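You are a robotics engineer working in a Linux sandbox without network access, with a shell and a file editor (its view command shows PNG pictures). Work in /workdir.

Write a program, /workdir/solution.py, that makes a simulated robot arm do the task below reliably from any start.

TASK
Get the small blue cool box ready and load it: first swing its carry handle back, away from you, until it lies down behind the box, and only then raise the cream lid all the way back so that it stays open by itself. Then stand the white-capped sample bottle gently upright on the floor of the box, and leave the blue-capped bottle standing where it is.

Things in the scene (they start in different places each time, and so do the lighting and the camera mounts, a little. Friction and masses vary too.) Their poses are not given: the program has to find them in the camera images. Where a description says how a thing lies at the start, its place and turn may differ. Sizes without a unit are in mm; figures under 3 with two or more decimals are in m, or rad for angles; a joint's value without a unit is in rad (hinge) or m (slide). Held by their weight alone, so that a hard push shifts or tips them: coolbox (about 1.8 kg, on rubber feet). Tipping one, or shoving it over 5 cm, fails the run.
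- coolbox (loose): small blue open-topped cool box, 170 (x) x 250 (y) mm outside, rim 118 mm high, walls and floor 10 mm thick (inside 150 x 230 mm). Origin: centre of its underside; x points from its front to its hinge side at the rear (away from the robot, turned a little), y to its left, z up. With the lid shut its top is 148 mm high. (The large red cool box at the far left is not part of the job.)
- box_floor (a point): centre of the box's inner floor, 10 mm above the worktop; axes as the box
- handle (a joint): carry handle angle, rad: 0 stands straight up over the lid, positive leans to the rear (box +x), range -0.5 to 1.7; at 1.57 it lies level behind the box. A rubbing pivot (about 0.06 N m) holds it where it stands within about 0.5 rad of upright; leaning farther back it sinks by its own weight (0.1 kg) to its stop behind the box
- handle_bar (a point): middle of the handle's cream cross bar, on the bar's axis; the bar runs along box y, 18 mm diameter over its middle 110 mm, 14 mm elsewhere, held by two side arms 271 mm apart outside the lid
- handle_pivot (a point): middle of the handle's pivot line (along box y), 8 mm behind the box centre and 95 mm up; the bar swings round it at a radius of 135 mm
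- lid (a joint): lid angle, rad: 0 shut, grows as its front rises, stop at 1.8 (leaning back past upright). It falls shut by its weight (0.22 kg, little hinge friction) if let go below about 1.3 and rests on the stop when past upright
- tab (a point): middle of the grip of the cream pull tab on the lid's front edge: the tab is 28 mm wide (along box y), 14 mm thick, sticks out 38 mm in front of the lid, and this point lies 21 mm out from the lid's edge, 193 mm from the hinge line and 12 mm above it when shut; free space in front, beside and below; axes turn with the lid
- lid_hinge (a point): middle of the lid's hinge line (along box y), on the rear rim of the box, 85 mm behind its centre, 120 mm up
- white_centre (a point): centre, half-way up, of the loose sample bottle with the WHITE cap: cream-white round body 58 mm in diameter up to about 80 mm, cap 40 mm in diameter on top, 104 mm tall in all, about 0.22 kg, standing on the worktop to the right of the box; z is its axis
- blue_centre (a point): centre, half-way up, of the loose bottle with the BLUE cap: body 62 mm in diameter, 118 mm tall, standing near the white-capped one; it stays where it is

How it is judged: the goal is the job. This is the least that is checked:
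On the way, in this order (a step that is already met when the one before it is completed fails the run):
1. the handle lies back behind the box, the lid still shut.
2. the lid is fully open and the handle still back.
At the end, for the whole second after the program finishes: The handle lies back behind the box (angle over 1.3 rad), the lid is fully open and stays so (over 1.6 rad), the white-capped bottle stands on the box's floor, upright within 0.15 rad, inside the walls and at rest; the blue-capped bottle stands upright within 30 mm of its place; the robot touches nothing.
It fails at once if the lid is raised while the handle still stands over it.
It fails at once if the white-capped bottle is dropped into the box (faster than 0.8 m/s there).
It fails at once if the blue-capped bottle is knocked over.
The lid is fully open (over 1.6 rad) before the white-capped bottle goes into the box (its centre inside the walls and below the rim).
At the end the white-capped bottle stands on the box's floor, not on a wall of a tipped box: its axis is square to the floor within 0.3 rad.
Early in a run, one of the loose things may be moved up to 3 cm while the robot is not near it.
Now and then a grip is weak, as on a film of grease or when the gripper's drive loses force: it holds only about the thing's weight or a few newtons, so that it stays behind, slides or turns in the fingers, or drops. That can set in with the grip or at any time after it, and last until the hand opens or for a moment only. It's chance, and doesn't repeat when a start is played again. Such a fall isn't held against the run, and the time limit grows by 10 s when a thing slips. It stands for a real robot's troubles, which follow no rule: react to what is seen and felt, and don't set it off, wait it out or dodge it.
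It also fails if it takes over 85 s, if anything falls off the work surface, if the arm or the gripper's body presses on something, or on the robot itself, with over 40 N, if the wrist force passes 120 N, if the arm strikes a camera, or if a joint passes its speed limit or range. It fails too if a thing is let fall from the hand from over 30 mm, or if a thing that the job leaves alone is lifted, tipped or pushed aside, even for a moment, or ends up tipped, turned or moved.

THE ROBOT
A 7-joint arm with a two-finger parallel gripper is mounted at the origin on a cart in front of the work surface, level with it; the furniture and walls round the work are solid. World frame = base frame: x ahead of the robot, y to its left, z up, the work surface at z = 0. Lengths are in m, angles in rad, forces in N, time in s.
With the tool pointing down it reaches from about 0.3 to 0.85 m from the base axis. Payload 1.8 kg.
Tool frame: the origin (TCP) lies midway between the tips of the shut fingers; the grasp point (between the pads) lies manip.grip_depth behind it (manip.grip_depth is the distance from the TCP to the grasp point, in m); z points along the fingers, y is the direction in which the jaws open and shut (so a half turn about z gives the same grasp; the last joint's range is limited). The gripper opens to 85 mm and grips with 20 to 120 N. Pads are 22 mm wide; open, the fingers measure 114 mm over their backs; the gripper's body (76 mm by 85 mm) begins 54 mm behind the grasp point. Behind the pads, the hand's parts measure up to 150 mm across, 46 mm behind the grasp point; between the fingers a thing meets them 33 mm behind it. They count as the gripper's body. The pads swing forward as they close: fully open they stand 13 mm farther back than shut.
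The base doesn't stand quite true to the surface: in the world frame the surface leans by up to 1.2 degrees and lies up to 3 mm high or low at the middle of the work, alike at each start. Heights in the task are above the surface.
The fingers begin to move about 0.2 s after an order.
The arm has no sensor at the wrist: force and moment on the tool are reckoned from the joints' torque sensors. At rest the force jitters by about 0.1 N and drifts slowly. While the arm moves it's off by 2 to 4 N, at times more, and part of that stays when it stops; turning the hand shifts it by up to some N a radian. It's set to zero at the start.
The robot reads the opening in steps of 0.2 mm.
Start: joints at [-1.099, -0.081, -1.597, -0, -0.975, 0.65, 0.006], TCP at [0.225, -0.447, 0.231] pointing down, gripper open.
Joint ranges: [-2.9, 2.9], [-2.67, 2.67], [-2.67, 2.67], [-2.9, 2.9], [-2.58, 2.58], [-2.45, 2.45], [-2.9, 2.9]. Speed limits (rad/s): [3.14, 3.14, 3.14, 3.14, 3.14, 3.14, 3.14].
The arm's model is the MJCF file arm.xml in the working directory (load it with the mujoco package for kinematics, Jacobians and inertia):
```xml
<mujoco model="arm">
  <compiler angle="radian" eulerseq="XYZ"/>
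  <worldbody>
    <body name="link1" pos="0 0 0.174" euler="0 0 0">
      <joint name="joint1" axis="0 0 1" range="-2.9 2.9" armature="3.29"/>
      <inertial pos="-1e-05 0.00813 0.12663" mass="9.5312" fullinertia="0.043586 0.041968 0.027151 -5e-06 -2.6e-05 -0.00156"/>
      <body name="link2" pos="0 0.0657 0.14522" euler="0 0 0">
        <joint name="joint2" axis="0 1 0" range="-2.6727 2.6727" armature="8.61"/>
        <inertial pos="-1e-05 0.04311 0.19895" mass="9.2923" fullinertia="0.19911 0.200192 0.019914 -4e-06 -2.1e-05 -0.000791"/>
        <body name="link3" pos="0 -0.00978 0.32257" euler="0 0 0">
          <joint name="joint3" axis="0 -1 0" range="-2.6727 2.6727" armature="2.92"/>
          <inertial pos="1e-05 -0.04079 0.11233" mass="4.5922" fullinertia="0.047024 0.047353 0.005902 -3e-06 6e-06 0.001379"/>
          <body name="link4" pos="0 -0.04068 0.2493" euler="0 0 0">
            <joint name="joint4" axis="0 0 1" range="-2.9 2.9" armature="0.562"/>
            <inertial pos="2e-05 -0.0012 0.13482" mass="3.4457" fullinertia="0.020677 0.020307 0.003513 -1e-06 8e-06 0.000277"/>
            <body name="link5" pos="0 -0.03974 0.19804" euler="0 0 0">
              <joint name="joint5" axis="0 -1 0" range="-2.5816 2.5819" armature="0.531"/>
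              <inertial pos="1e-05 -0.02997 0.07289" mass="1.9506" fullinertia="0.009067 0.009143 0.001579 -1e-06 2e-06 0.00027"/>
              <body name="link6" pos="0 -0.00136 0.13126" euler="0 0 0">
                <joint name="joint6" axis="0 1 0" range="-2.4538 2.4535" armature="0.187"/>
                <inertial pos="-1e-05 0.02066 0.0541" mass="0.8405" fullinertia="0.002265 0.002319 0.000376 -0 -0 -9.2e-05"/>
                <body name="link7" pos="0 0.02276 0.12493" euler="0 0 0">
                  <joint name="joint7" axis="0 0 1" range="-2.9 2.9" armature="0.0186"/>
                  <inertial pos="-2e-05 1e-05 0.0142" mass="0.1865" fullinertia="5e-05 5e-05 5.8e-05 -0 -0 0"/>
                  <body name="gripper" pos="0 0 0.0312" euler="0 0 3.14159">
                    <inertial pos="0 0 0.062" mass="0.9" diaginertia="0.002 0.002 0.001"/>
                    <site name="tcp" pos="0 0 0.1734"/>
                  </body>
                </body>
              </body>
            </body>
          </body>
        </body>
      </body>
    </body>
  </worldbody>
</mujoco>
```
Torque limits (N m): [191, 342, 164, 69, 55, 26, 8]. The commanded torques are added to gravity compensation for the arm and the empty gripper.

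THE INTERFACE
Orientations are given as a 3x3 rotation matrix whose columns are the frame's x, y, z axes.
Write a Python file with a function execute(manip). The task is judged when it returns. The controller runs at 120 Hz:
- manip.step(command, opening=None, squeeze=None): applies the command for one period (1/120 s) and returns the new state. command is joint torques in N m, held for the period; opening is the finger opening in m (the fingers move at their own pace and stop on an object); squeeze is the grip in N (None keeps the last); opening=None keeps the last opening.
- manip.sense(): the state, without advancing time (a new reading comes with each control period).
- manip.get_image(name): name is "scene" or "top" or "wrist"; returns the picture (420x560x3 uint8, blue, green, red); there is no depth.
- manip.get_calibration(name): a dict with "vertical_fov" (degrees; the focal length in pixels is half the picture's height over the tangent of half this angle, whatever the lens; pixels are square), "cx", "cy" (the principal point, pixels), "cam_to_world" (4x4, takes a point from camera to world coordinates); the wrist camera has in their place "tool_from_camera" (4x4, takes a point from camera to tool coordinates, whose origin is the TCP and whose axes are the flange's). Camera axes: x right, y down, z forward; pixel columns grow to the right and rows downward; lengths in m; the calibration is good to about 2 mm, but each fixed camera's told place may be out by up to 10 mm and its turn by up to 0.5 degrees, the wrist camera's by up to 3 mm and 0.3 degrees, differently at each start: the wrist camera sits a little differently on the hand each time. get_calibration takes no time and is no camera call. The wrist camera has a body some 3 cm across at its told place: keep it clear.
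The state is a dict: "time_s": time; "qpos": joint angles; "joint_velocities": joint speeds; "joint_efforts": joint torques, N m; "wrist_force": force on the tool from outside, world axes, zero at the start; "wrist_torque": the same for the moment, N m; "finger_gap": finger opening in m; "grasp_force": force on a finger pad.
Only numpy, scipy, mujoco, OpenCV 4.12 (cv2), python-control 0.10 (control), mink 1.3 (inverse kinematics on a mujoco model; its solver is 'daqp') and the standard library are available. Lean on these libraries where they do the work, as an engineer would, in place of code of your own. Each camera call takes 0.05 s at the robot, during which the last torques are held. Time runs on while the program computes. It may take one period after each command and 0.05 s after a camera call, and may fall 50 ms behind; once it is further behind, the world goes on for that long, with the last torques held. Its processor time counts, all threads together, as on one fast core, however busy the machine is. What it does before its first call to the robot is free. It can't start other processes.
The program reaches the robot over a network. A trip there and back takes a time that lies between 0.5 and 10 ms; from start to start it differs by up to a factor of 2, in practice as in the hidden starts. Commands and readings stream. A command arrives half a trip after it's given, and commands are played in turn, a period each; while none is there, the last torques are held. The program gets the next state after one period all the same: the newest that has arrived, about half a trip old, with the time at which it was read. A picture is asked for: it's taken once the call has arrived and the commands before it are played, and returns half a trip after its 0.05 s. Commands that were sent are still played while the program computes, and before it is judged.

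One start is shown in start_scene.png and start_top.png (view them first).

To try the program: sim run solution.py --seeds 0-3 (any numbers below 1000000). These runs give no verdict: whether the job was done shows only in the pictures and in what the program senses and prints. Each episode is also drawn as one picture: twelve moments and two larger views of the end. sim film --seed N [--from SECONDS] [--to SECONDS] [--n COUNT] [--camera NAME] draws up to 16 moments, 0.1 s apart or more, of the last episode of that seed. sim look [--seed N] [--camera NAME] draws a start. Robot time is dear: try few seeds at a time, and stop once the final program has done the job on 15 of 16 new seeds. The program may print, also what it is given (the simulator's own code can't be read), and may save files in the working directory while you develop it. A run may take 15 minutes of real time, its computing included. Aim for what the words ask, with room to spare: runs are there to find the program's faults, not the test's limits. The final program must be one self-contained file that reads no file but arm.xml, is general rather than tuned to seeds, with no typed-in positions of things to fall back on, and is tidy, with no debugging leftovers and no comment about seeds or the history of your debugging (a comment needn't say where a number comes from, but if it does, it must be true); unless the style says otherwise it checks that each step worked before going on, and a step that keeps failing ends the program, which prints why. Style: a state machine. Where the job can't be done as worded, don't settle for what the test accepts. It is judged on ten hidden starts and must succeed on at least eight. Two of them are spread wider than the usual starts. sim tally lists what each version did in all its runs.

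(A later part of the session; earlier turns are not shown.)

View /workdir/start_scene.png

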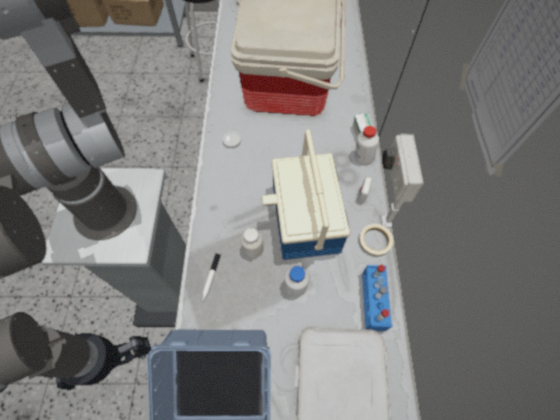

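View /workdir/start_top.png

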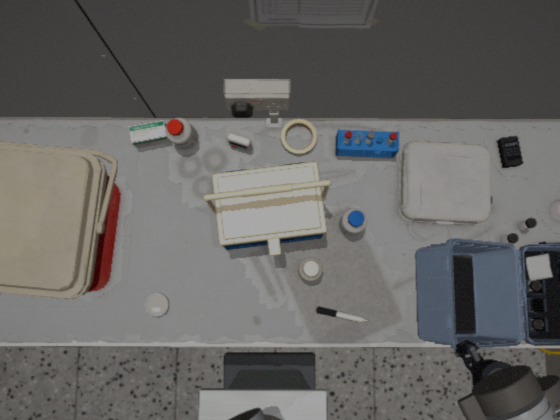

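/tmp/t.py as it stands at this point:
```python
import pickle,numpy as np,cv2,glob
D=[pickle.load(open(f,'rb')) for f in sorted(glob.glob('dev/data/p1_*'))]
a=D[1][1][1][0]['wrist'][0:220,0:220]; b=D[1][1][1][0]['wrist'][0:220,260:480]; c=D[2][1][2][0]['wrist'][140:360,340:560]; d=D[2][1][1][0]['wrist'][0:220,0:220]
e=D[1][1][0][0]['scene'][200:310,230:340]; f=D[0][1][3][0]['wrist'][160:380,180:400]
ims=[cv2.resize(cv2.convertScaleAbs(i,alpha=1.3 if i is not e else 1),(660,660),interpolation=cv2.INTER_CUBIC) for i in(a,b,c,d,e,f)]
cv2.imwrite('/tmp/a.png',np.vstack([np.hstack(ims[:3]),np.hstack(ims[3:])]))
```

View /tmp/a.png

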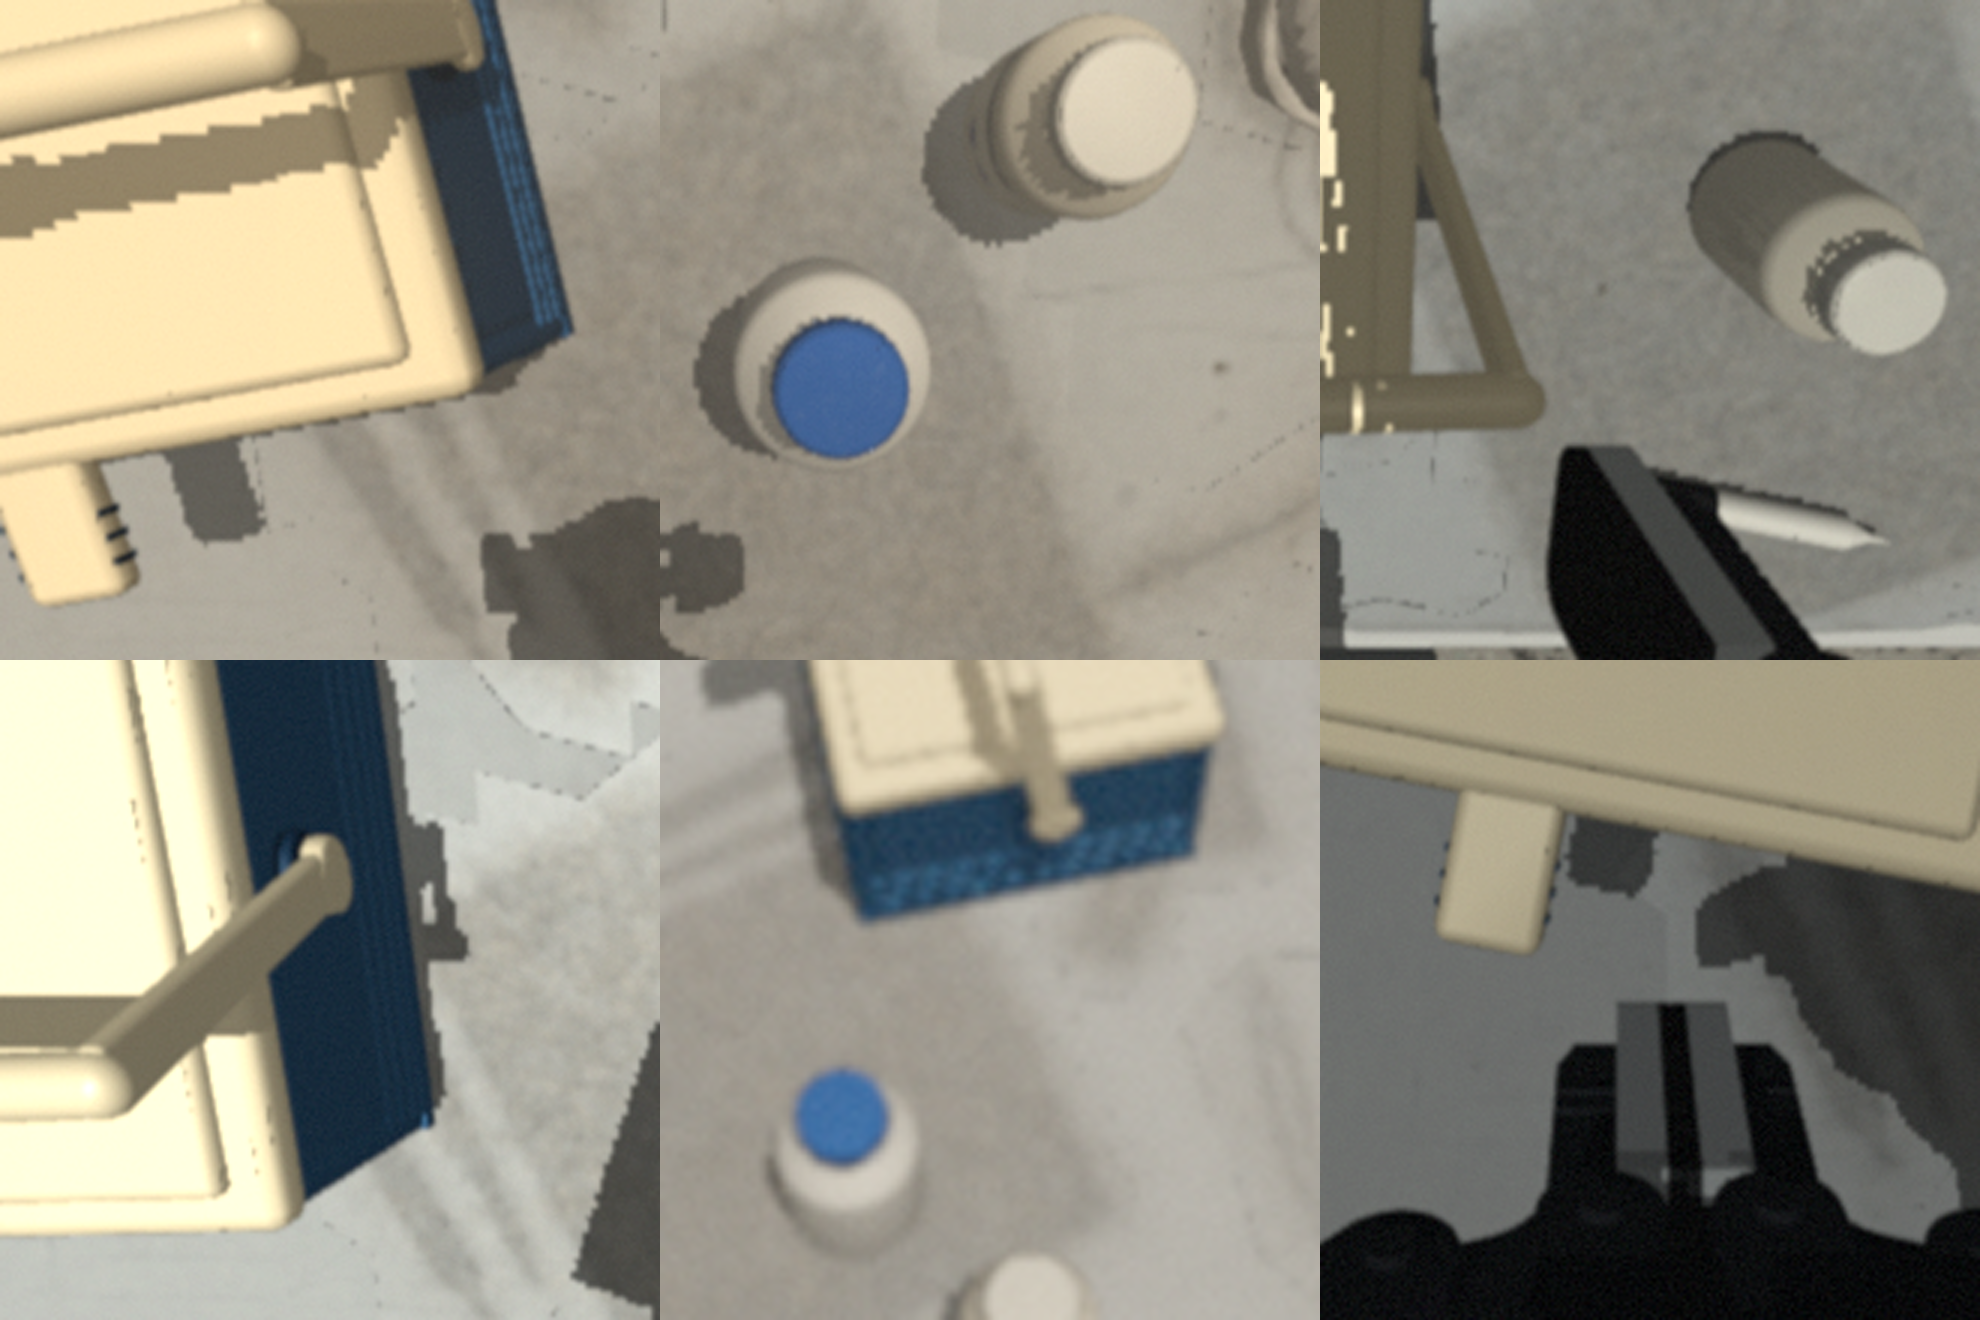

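```bash
cd /workdir; cat > dev/vis.py <<'E'
import itertools
import cv2, numpy as np
from scipy.optimize import least_squares
from scipy.spatial.transform import Rotation

HINGE = np.array([0.085, 0.0, 0.120])
PIVOT = np.array([0.008, 0.0, 0.095])
HANDLE_RADIUS=0.135
def rot_y(a):
    c, s = np.cos(a), np.sin(a)
    return np.array([[c, 0, s], [0, 1, 0], [-s, 0, c]])
def rot_z(a):
    c, s = np.cos(a), np.sin(a)
    return np.array([[c, -s, 0], [s, c, 0], [0, 0, 1]])
def rot_x(a):
    c, s = np.cos(a), np.sin(a)
    return np.array([[1, 0, 0], [0, c, -s], [0, s, c]])

def block(x, y, z, r):
    return np.array(list(itertools.product(*[(lo + r, hi - r) for lo, hi in (x, y, z)]))), r
def rings(levels, r):
    a = np.linspace(0, 2*np.pi, 24, endpoint=False)
    return np.array([[(rad - r)*np.cos(t), (rad - r)*np.sin(t), z] for rad, z in levels for t in a]), r

class Shape:
    def __init__(self, parts):
        self.points = np.vstack([p for p, _ in parts])
        ends = np.cumsum([0] + [len(p) for p, _ in parts])
        self.parts = [(np.arange(a, b), r) for a, b, (_, r) in zip(ends, ends[1:], parts)]

class Box(Shape):
    contrast=0.05
    def __init__(self, lx=.087, ly=.127, z0=.119, z1=.144, handle=True):
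        parts=[block((-lx, lx), (-ly, ly), (z0, z1), .005), block((-.125, -.080), (-.014, .014), (.125, .139), .003)]
        if handle: parts+=[(np.array([[.008, -.1355, .23], [.008, .1355, .23]]), .007),
            block((0, .016), (.1325, .1385), (.09, .23), .002), block((0, .016), (-.1385, -.1325), (.09, .23), .002)]
        super().__init__(parts)
    def place(self, p):
        lid = (self.points[:16] - HINGE) @ rot_y(p[7]).T + HINGE
        handle = (self.points[16:] - PIVOT) @ rot_y(p[6]).T + PIVOT
        return np.vstack([lid, handle]) @ (rot_x(p[5]) @ rot_y(p[4]) @ rot_z(p[3])).T + p[:3]

class Bottle(Shape):
    contrast=0.02
    def __init__(self):
        super().__init__([rings([(.029, .004), (.029, .072), (.020,.080)], .004), rings([(.020, .086), (.020, .103)], .001)])
    def place(self, p):
        return (self.points-[0,0,.052]) @ (rot_z(p[3]) @ rot_y(p[4])).T + p[:3]

class View:
    def __init__(self, image, cal, pose, blocked=None):
        self.image=image
        self.f = image.shape[0]/2/np.tan(np.radians(cal['vertical_fov'])/2)
        self.centre = np.array([cal['cx'], cal['cy']])
        self.R, self.origin = pose[:3, :3], pose[:3, 3]
        log = np.log(cv2.GaussianBlur(image.astype(np.float32), (0, 0), 0.9) + 6)
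        self.light = log.mean(2)
        self.warm = (log[..., 1] + log[..., 2])/2 - log[..., 0]
        level = np.median(self.warm[::4, ::4])
        warm = np.maximum(self.warm, level-0.15)
        self.grad = np.dstack([cv2.Sobel(warm, cv2.CV_32F, *d, scale=1/8) for d in ((1, 0), (0, 1))])
        self.k1=0
    def project(self, P):
        c = (P - self.origin) @ self.R
        scale = self.f/np.maximum(c[..., 2], 0.02)
        uv=c[..., :2]*scale[..., None]
        if self.k1: uv=uv*(1+self.k1*(uv**2).sum(-1,keepdims=True)/self.f**2)
        return uv + self.centre, scale
    def on_plane(self, uv, z):
        d = np.concatenate([(uv - self.centre)/self.f, np.ones_like(uv[..., :1])], -1) @ self.R.T
        return self.origin + d*(z - self.origin[2])/d[..., 2:]
    def inside(self, uv, margin=3):
        return np.all((uv >= margin) & (uv < np.array([560, 420]) - margin), axis=-1)
    def slope(self, uv, normal):
        g = cv2.remap(self.grad, uv.astype(np.float32), None, cv2.INTER_LINEAR)
        return -(g*normal[:, None]).sum(-1)

class Outline:
    def __init__(self, view, shape, p, spacing=4.0, clip=True):
        self.view=view
        V = shape.place(p); uv, scale = view.project(V)
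        rows=[]; polys=[]
        for k,(idx, r) in enumerate(shape.parts):
            h = idx[cv2.convexHull(uv[idx].astype(np.float32), returnPoints=False).ravel()]
            nx = np.roll(h, -1); e = uv[nx] - uv[h]; L = np.hypot(*e.T)+1e-9
            n = np.c_[e[:, 1], -e[:, 0]]/L[:, None]
            cum = np.r_[0, np.cumsum(L)]
            s = np.arange(spacing/2, cum[-1], spacing); j = np.searchsorted(cum, s) - 1
            rows.append((h[j], nx[j], (s - cum[j])/L[j], n[j], np.full(len(j), r), np.full(len(j), k)))
            polys.append((uv[h].astype(np.float32), r*scale[h].mean()))
        self.a, self.b, self.t, self.normal, self.r, self.part = (np.concatenate(c) for c in zip(*rows))
        pts = self.pixels(V)
        keep = view.inside(pts) if clip else np.ones(len(pts),bool)
        for k,(poly, r) in enumerate(polys):
            keep &= [q == k or cv2.pointPolygonTest(poly, x, True) < -r - 1 for x, q in zip((pts+self.normal).tolist(), self.part)]
        for name in 'a b t normal r part'.split(): setattr(self, name, getattr(self, name)[keep])
        self.uv = pts[keep]
    def pixels(self, V):
        uv, scale = self.view.project(V[self.a] + (V[self.b] - V[self.a])*self.t[:, None])
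        return uv + self.normal*(self.r*scale)[:, None]
    def edges(self, reach):
        s = np.arange(-reach, reach+.01, 0.5)
        g = self.view.slope(self.uv[:, None] + s[:, None]*self.normal[:, None], self.normal)
        j = np.clip((g*(1 - 0.5*(s/reach)**2)).argmax(1), 1, len(s) - 2); i = np.arange(len(j))
        lo, mid, hi = g[i, j-1], g[i, j], g[i, j+1]
        peak=(mid>=lo)&(mid>=hi)
        return s[j] + 0.25*np.clip((hi - lo)/np.maximum(2*mid - lo - hi, 1e-6),-1,1), mid*peak

def fit(views, shape, p, sigma, reaches=(10, 6, 3, 3)):
    p0 = np.array(p, float); p = p0.copy(); sigma = np.array(sigma, float); free = sigma > 0
    def full(x):
        q = p0.copy(); q[free] += x*sigma[free]; return q
    x = np.zeros(free.sum())
    for reach in reaches:
        terms = []
        for v in views:
            o = Outline(v, shape, p)
            if len(o.uv)<10: continue
            d, g = o.edges(reach)
            terms.append((o, o.uv + d[:, None]*o.normal, np.clip(g/shape.contrast, 0, 1)))
        if not terms: return p,0
        def residual(x):
            V = shape.place(full(x))
            return np.concatenate([w*((o.pixels(V) - t)*o.normal).sum(1) for o, t, w in terms] + [x*0.5])
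        x = least_squares(residual, x, loss='soft_l1' if reach>4 else 'cauchy', f_scale=reach/5, max_nfev=6).x
        p = full(x)
    return p, support(views, shape, p)

def support(views, shape, p, parts=None):
    s=[]
    for v in views:
        o = Outline(v, shape, p)
        if len(o.uv)<10: continue
        g = v.slope(o.uv[:, None] + np.array([-1,0,1.])[:, None]*o.normal[:, None], o.normal).max(1)
        if parts is not None: g=g[np.isin(o.part,parts)]
        s.append(np.clip(g/shape.contrast,0,1))
    s=np.concatenate(s+[np.zeros(5)])
    return s.mean()

def propose(view, shape, guesses, height, allowed, count):
    g = view.grad/np.maximum(np.linalg.norm(view.grad, axis=2, keepdims=True), shape.contrast)
    g = cv2.pyrDown(cv2.GaussianBlur(g,(0,0),1.0))
    grid = view.on_plane(np.dstack(np.meshgrid(np.arange(g.shape[1]), np.arange(g.shape[0])))*2.0, height)
    scores=[]
    for p in guesses:
        o = Outline(view, shape, p, 2.0, False)
        anchor = view.project(np.array([p[0], p[1], height]))[0]
        d = np.round((o.uv - anchor)/2).astype(int); n = np.abs(d).max()
        kernel = np.zeros((2*n + 1, 2*n + 1, 2), np.float32)
        np.add.at(kernel, (d[:, 1] + n, d[:, 0] + n), -o.normal/len(d))
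        scores.append(sum(cv2.filter2D(g[..., c], -1, kernel[..., c], borderType=cv2.BORDER_CONSTANT) for c in (0, 1)))
    best, which = np.max(scores, 0), np.argmax(scores, 0)
    best[~allowed(grid)] = -1
    out=[]
    for _ in range(count):
        v, u = np.unravel_index(best.argmax(), best.shape)
        p = np.array(guesses[which[v, u]], float); p[:2] = grid[v, u, :2]
        out.append((p,best[v,u])); best[np.linalg.norm(grid - grid[v, u], axis=2) < 0.025] = -1
    return out

def draw(view, shape, p, z=2):
    im=cv2.resize(view.image,None,fx=z,fy=z,interpolation=cv2.INTER_CUBIC)
    for u in Outline(view,shape,p).uv: cv2.circle(im,tuple(np.round((u+.5)*z-.5).astype(int).tolist()),1,(0,0,255),-1)
    return im
E
cat > dev/t_vis.py <<'E'
import pickle,numpy as np,cv2,glob,sys,mujoco,time
sys.path.insert(0,'dev'); from vis import *
np.set_printoptions(precision=4,suppress=True,linewidth=200)
m=mujoco.MjModel.from_xml_path('arm.xml');d=mujoco.MjData(m)
def tool(q):
    d.qpos[:]=q;mujoco.mj_kinematics(m,d);T=np.eye(4);T[:3,:3]=d.site_xmat[0].reshape(3,3);T[:3,3]=d.site_xpos[0];return T
def mk(cal,shot,n):
    return View(shot[0][n],cal[n],tool(shot[1]['qpos'])@np.array(cal[n]['tool_from_camera']) if n=='wrist' else np.array(cal[n]['cam_to_world']))
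B=Box();L=Box(handle=False);W=Bottle();ims=[];S=[]
for f in sorted(glob.glob('dev/data/p1_*')):
    cal,shots,log=pickle.load(open(f,'rb'))
    top,sc=mk(cal,shots[0],'top'),mk(cal,shots[0],'scene'); w=[mk(cal,shots[i],'wrist') for i in (1,2,3)]
    t=time.time()
    c=propose(top,L,[[.55,0,0,y,0,0,0,0] for y in np.arange(-.6,.61,.06)],.135,lambda g:(g[...,0]>.3)&(g[...,0]<.85)&(abs(g[...,1])<.5),2)
    print('prop',c,time.time()-t)
    p,s=fit([top],L,c[0][0],[.02,.02,0,.1,0,0,0,0],(5,3));print('top',p,s,time.time()-t)
    p2,s=fit([sc],L,p,[.02,.02,0,.1,0,0,0,0]);print('scene',p2,s)
    c=propose(w[1],L,[p],.135,lambda g:np.linalg.norm(g[...,:2]-p[:2],axis=-1)<.07,1);print(c)
    t=time.time()
    p,s=fit([w[1]],L,c[0][0],[.02,.02,.005,.1,.01,.01,0,0]);print('w',p,s,time.time()-t)
    hs=np.arange(-.5,1.71,.04);sc_=[support([w[1]],B,np.r_[p[:6],h,0],[2,3,4]) for h in hs];p[6]=hs[np.argmax(sc_)];print(np.round(sc_,1),time.time()-t)
    for vs in ([w[1]],[w[2]],w):
        q,s=fit(vs,B,p,[.02,.02,.005,.1,.01,.01,.1,0]);print('wh',q,s)
    S.append((w,q))
    c=propose(top,W,[[.55,-.2,.052,0,0]],.052,lambda g:(g[...,0]>.3)&(g[...,0]<.85)&(abs(g[...,1])<.5),4)
    for b,s0 in c:
        print('  bottle',s0,*fit([top],W,b,[.01,.01,0,0,0],(3,2)),*fit([sc],W,b,[.01,.01,0,0,0],(8,4,2)))
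    b=c[0][0];cc=propose(w[0],W,[b],.052,lambda g:np.linalg.norm(g[...,:2]-b[:2],axis=-1)<.07,1)
    b,s=fit([w[0]],W,cc[0][0],[.01,.01,0,0,0]);print('  wb',b,s,cc[0][1])
    ims.append(np.hstack([draw(w[1],B,q),draw(w[0],W,b)]))
cv2.imwrite('/tmp/a.png',np.vstack(ims[:2]));cv2.imwrite('/tmp/b.png',np.vstack(ims[2:]))
pickle.dump(S,open('/tmp/S.pkl','wb'))
E
python dev/t_vis.py
```

View /tmp/a.png

```text
prop [(array([ 0.598 ,  0.0763,  0.    , -0.18  ,  0.    ,  0.    ,  0.    ,  0.    ]), np.float32(0.4527141)), (array([ 0.6545,  0.474 ,  0.    , -0.06  ,  0.    ,  0.    ,  0.    ,  0.    ]), np.float32(0.23388842))] 0.13950276374816895
top [ 0.5995  0.0773  0.     -0.1999  0.      0.      0.      0.    ] 0.8410078862358954 0.1484534740447998
scene [ 0.5915  0.0825  0.     -0.2009  0.      0.      0.      0.    ] 0.6503023236028039
[(array([ 0.5906,  0.0764,  0.    , -0.1999,  0.    ,  0.    ,  0.    ,  0.    ]), np.float32(0.44346458))]
w [ 0.5935  0.0764 -0.0009 -0.1936 -0.0173 -0.0103  0.      0.    ] 0.8973559045039678 0.021521329879760742
[0.  0.  0.3 0.  0.  0.  0.  0.  0.  0.  0.  0.  0.  0.  0.  0.  0.  0.2 0.7 0.2 0.1 0.  0.1 0.1 0.1 0.1 0.4 0.  0.  0.  0.1 0.  0.  0.  0.  0.  0.  0.  0.  0.  0.  0.  0.  0.1 0.1 0.2 0.2 0.3 0.4
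 0.4 0.3 0.  0.  0.  0.  0. ] 0.15926527976989746
wh [ 0.5928  0.0764 -0.0007 -0.1918 -0.0123 -0.0097  0.2284  0.    ] 0.9746821907811809
wh [ 0.5895  0.0757 -0.0006 -0.1923  0.0113 -0.0135  0.213   0.    ] 0.9315137437570556
wh [ 0.5907  0.0749  0.0002 -0.191   0.0035 -0.0225  0.2211  0.    ] 0.9796561046718968
  bottle 0.5468681 [ 0.4995 -0.2755  0.052   0.      0.    ] 0.6913218779613765 [ 0.4896 -0.27    0.052   0.      0.    ] 0.43291612995458667
  bottle 0.48485887 [0.4351 0.41   0.052  0.     0.    ] 0.4257272715114954 [0.431  0.3993 0.052  0.     0.    ] 0.1957840457959379
  bottle 0.42439187 [0.8129 0.245  0.052  0.     0.    ] 0.3201025892886453 [0.8068 0.2346 0.052  0.     0.    ] 0.35657006502097216
  bottle 0.40964544 [0.8249 0.2197 0.052  0.     0.    ] 0.29764969441386474 [0.8145 0.214  0.052  0.     0.    ] 0.13458282580903194
  wb [ 0.4928 -0.2747  0.052   0.      0.    ] 0.7794986645351557 0.5633757
prop [(array([0.5567, 0.0765, 0.    , 0.18  , 0.    , 0.    , 0.    , 0.    ]), np.float32(0.5456406)), (array([0.561 , 0.0483, 0.    , 0.18  , 0.    , 0.    , 0.    , 0.    ]), np.float32(0.2451345))] 0.13804936408996582
top [0.5558 0.0758 0.     0.1798 0.     0.     0.     0.    ] 0.8984647243139623 0.1454453468322754
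scene [0.5668 0.0642 0.     0.1801 0.     0.     0.     0.    ] 0.7235383826467543
[(array([0.5617, 0.0661, 0.    , 0.1798, 0.    , 0.    , 0.    , 0.    ]), np.float32(0.589669))]
w [ 0.5634  0.0654 -0.0014  0.1796 -0.0147 -0.0069  0.      0.    ] 0.8736791803239492 0.020752668380737305
[0.  0.  0.  0.1 0.1 0.1 0.1 0.1 0.2 0.7 0.5 0.2 0.1 0.1 0.1 0.1 0.1 0.  0.  0.  0.  0.  0.  0.  0.  0.  0.  0.3 0.  0.  0.  0.1 0.  0.  0.  0.  0.  0.  0.  0.  0.1 0.1 0.1 0.1 0.1 0.1 0.1 0.1 0.1
 0.1 0.2 0.2 0.2 0.1 0.1 0. ] 0.15274786949157715
wh [ 0.5635  0.0654 -0.0012  0.1794 -0.015  -0.0074 -0.1246  0.    ] 0.9323655026774074
wh [ 0.5586  0.0641 -0.0021  0.181   0.0246 -0.0205 -0.1449  0.    ] 0.9272408466224262
wh [ 0.5609  0.0641 -0.0011  0.1806  0.0057 -0.0208 -0.1318  0.    ] 0.9258669446802438
  bottle 0.5977819 [ 0.5668 -0.275   0.052   0.      0.    ] 0.6963238193294549 [ 0.5783 -0.2849  0.052   0.      0.    ] 0.6120850949714435
  bottle 0.5031346 [0.4186 0.4204 0.052  0.     0.    ] 0.5045510865563355 [0.4254 0.4413 0.052  0.     0.    ] 0.6019025861013639
  bottle 0.4097831 [0.7924 0.2531 0.052  0.     0.    ] 0.3193360150473116 [0.7916 0.2491 0.052  0.     0.    ] 0.3260480166928106
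  bottle 0.4089342 [0.4407 0.4133 0.052  0.     0.    ] 0.4267865185709884 [0.4336 0.4318 0.052  0.     0.    ] 0.5766333644839617
  wb [ 0.5722 -0.2849  0.052   0.      0.    ] 0.7118060723606423 0.45569247
prop [(array([0.5309, 0.1043, 0.    , 0.06  , 0.    , 0.    , 0.    , 0.    ]), np.float32(0.43754447)), (array([ 0.6409,  0.4587,  0.    , -0.12  ,  0.    ,  0.    ,  0.    ,  0.    ]), np.float32(0.23482019))] 0.14442157745361328
top [0.5315 0.1034 0.     0.0356 0.     0.     0.     0.    ] 0.8533251935934923 0.15224409103393555
scene [0.5313 0.1101 0.     0.0349 0.     0.     0.     0.    ] 0.7178595067409829
[(array([0.5302, 0.1122, 0.    , 0.0356, 0.    , 0.    , 0.    , 0.    ]), np.float32(0.60820854))]
w [ 0.5307  0.111   0.0002  0.0324  0.0014 -0.0084  0.      0.    ] 0.8782837342490284 0.0204465389251709
[0.1 0.1 0.1 0.2 0.3 0.9 0.6 0.3 0.2 0.1 0.1 0.1 0.1 0.1 0.1 0.1 0.1 0.1 0.  0.  0.  0.  0.  0.  0.  0.  0.  0.  0.1 0.  0.  0.  0.  0.2 0.  0.  0.  0.  0.  0.  0.1 0.  0.1 0.1 0.1 0.1 0.1 0.  0.
 0.  0.  0.  0.  0.1 0.1 0.1] 0.14800238609313965
wh [ 0.5312  0.1108  0.0005  0.0324 -0.0022 -0.0124 -0.2846  0.    ] 0.9647342428717303
wh [ 0.53    0.1115 -0.0006  0.0331  0.0051 -0.0049 -0.2831  0.    ] 0.9534353172493847
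wh [ 0.5304  0.1099  0.0006  0.0346  0.0046 -0.0209 -0.2864  0.    ] 0.9612262691053212
  bottle 0.5034972 [ 0.4986 -0.1985  0.052   0.      0.    ] 0.6656206052030325 [ 0.4989 -0.188   0.052   0.      0.    ] 0.4016622276245762
  bottle 0.4539826 [0.4218 0.4006 0.052  0.     0.    ] 0.3702834118878311 [0.4239 0.4307 0.052  0.     0.    ] 0.6449163835567128
  bottle 0.42648885 [0.7991 0.2307 0.052  0.     0.    ] 0.3754750377834186 [0.7989 0.228  0.052  0.     0.    ] 0.40508502781966693
  bottle 0.4127949 [0.8262 0.2137 0.052  0.     0.    ] 0.3002149617657676 [0.8085 0.2197 0.052  0.     0.    ] 0.3557993713550253
  wb [ 0.4966 -0.1869  0.052   0.      0.    ] 0.7236634546380042 0.48790795
prop [(array([ 0.545 ,  0.1005,  0.    , -0.18  ,  0.    ,  0.    ,  0.    ,  0.    ]), np.float32(0.43869558)), (array([ 0.6532,  0.4711,  0.    , -0.12  ,  0.    ,  0.    ,  0.    ,  0.    ]), np.float32(0.23602971))] 0.14588284492492676
top [ 0.5462  0.1012  0.     -0.165   0.      0.      0.      0.    ] 0.8323441405911692 0.15421795845031738
scene [ 0.5348  0.1086  0.     -0.1612  0.      0.      0.      0.    ] 0.5812794703813245
[(array([ 0.5456,  0.1242,  0.    , -0.165 ,  0.    ,  0.    ,  0.    ,  0.    ]), np.float32(0.4594609))]
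w [ 0.5489  0.1226 -0.0022 -0.1658 -0.0336 -0.0204  0.      0.    ] 0.8915170160895692 0.021437883377075195
[0.  0.  0.  0.1 0.1 0.1 0.1 0.1 0.1 0.1 0.1 0.1 0.1 0.3 0.4 0.8 0.3 0.1 0.2 0.1 0.  0.  0.1 0.1 0.  0.  0.  0.  0.  0.3 0.  0.  0.  0.2 0.  0.  0.  0.  0.  0.  0.  0.  0.  0.  0.  0.  0.1 0.  0.
 0.  0.  0.  0.1 0.1 0.1 0.1] 0.15404033660888672
wh [ 0.5483  0.1227 -0.0026 -0.1662 -0.0293 -0.0199  0.0895  0.    ] 0.9426260199644393
wh [ 0.5392  0.1239 -0.0042 -0.1657  0.049  -0.0074  0.035   0.    ] 0.9066880941040731
wh [ 0.5438  0.1227 -0.0014 -0.1652  0.0046 -0.022   0.0734  0.    ] 0.9285841630488294
  bottle 0.63276476 [ 0.6794 -0.2562  0.052   0.      0.    ] 0.7380321019222988 [ 0.6656 -0.2452  0.052   0.      0.    ] 0.6164361988867122
  bottle 0.4549348 [0.4547 0.3966 0.052  0.     0.    ] 0.448285610953257 [0.4479 0.4195 0.052  0.     0.    ] 0.5496408323759548
  bottle 0.45314413 [0.431  0.4174 0.052  0.     0.    ] 0.46256956302003427 [0.4276 0.4101 0.052  0.     0.    ] 0.4430572591005005
  bottle 0.4192372 [0.8319 0.2274 0.052  0.     0.    ] 0.3355353803598037 [0.825  0.2227 0.052  0.     0.    ] 0.05243109624890721
  wb [0.5852 0.0877 0.052  0.     0.    ] 0.060879386386916985 -1.0
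```

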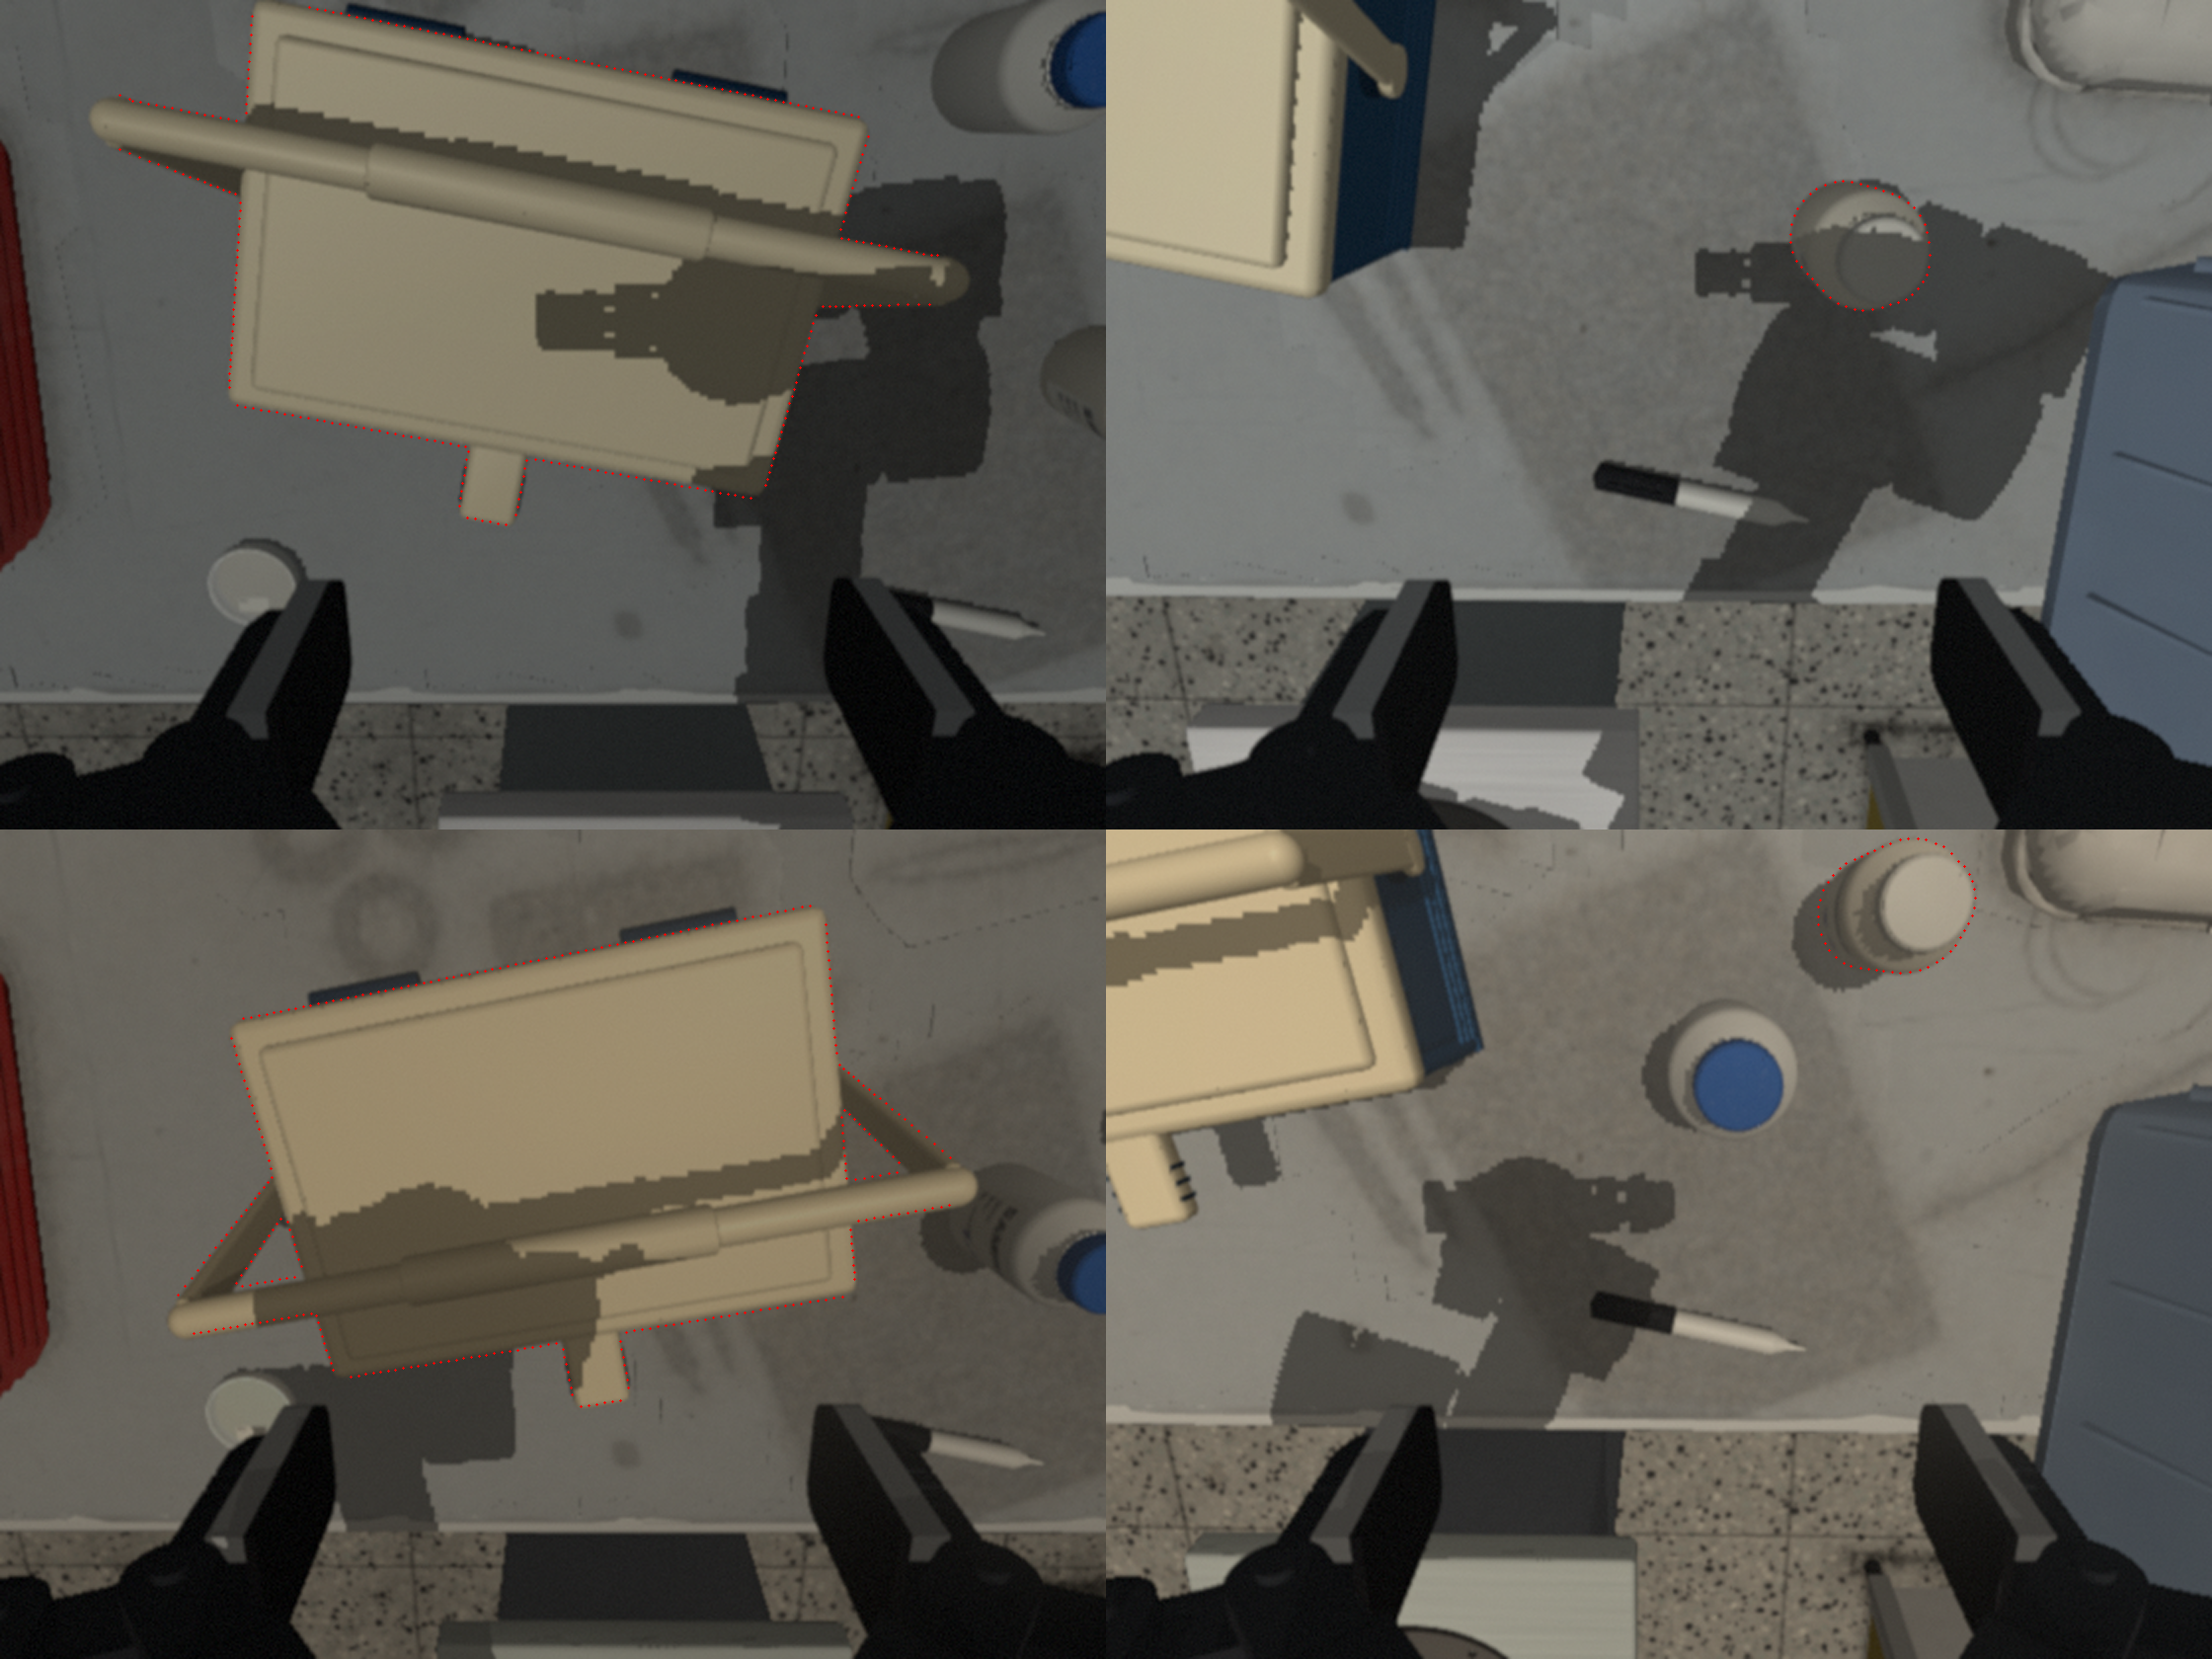

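```bash
cd /workdir; cat > dev/t_bundle.py <<'E'
import pickle,numpy as np,sys
sys.path.insert(0,'dev'); from vis import *
np.set_printoptions(precision=4,suppress=True,linewidth=200)
S=pickle.load(open('/tmp/S.pkl','rb'))
for free_cam in (0,1):
  for w,q in S:
    base=[(v.R.copy(),v.origin.copy(),v.f) for v in w]
    x=np.r_[q[:7],0,.087,.127,.119,.144,np.zeros(6)]
    def setup(x):
        for v,(R,o,f) in zip(w,base):
            v.k1=x[7]; v.R=R@Rotation.from_rotvec(x[15:18]).as_matrix(); v.origin=o+R@x[12:15]
        return Box(*x[8:12]),np.r_[x[:7],0]
    for it in range(4):
        B,p=setup(x);T=[]
        for v in w:
            o=Outline(v,B,p,2);d,g=o.edges(3);T.append((o,o.uv+d[:,None]*o.normal,np.clip(g/.05,0,1)*np.where(o.part>2,.1,1)))
        def res(x):
            B,p=setup(x);V=B.place(p)
            return np.concatenate([g*((o.pixels(V)-t)*o.normal).sum(1) for o,t,g in T]+[x[12:15]/(.002 if free_cam else 1e-5),x[15:18]/(.003 if free_cam else 1e-5),(x[10:12]-[.119,.144])/.001])
        r=least_squares(res,x,loss='soft_l1',f_scale=.5,x_scale='jac');x=r.x
    print(x[:7],'k1',x[7:8],x[8:12],x[12:],np.median(abs(r.fun)));setup(np.r_[x[:7],0,x[8:12],np.zeros(6)])
E
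python dev/t_bundle.py
```

```text
[ 0.591   0.0758  0.0017 -0.1912  0.0022 -0.0161  0.223 ] k1 [-0.0122] [0.0873 0.1283 0.1226 0.1396] [ 0. -0. -0. -0. -0.  0.] 0.09282928599760434
[ 0.561   0.0646  0.0018  0.1805  0.0044 -0.0159 -0.1333] k1 [-0.0059] [0.087  0.1279 0.1213 0.1394] [ 0. -0. -0.  0. -0.  0.] 0.0923599291621941
[ 0.5305  0.1112  0.0011  0.0338  0.0036 -0.0119 -0.2853] k1 [-0.0007] [0.0872 0.1285 0.123  0.1393] [ 0. -0. -0.  0.  0.  0.] 0.06447783278976485
[ 0.5446  0.1236 -0.0002 -0.1651  0.004  -0.0155  0.0676] k1 [-0.0026] [0.0865 0.1279 0.1203 0.1407] [-0. -0.  0.  0. -0. -0.] 0.08338869309945779
[ 0.5915  0.0757  0.0014 -0.1929  0.0049 -0.0152  0.2201] k1 [-0.0038] [0.0872 0.1283 0.1218 0.1393] [-0.     -0.0009 -0.      0.0001 -0.      0.0021] 0.0626631885123418
[ 0.5622  0.0656  0.0015  0.178   0.0044 -0.0142 -0.1339] k1 [0.0045] [0.087  0.1279 0.1207 0.1397] [-0.0001 -0.0008 -0.0008  0.0007 -0.0024  0.0026] 0.06861169052004014
[ 0.5307  0.111   0.0011  0.0336  0.0044 -0.0127 -0.2856] k1 [0.0008] [0.0871 0.1283 0.1222 0.1396] [-0.0001 -0.0004  0.0001 -0.0002  0.0003  0.0003] 0.0663681651869182
[ 0.5456  0.1246 -0.0003 -0.1625  0.0043 -0.015   0.0674] k1 [0.0004] [0.0866 0.128  0.1208 0.1406] [-0.0001 -0.0011 -0.0002  0.0003 -0.0019 -0.0028] 0.06874171903226459
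```

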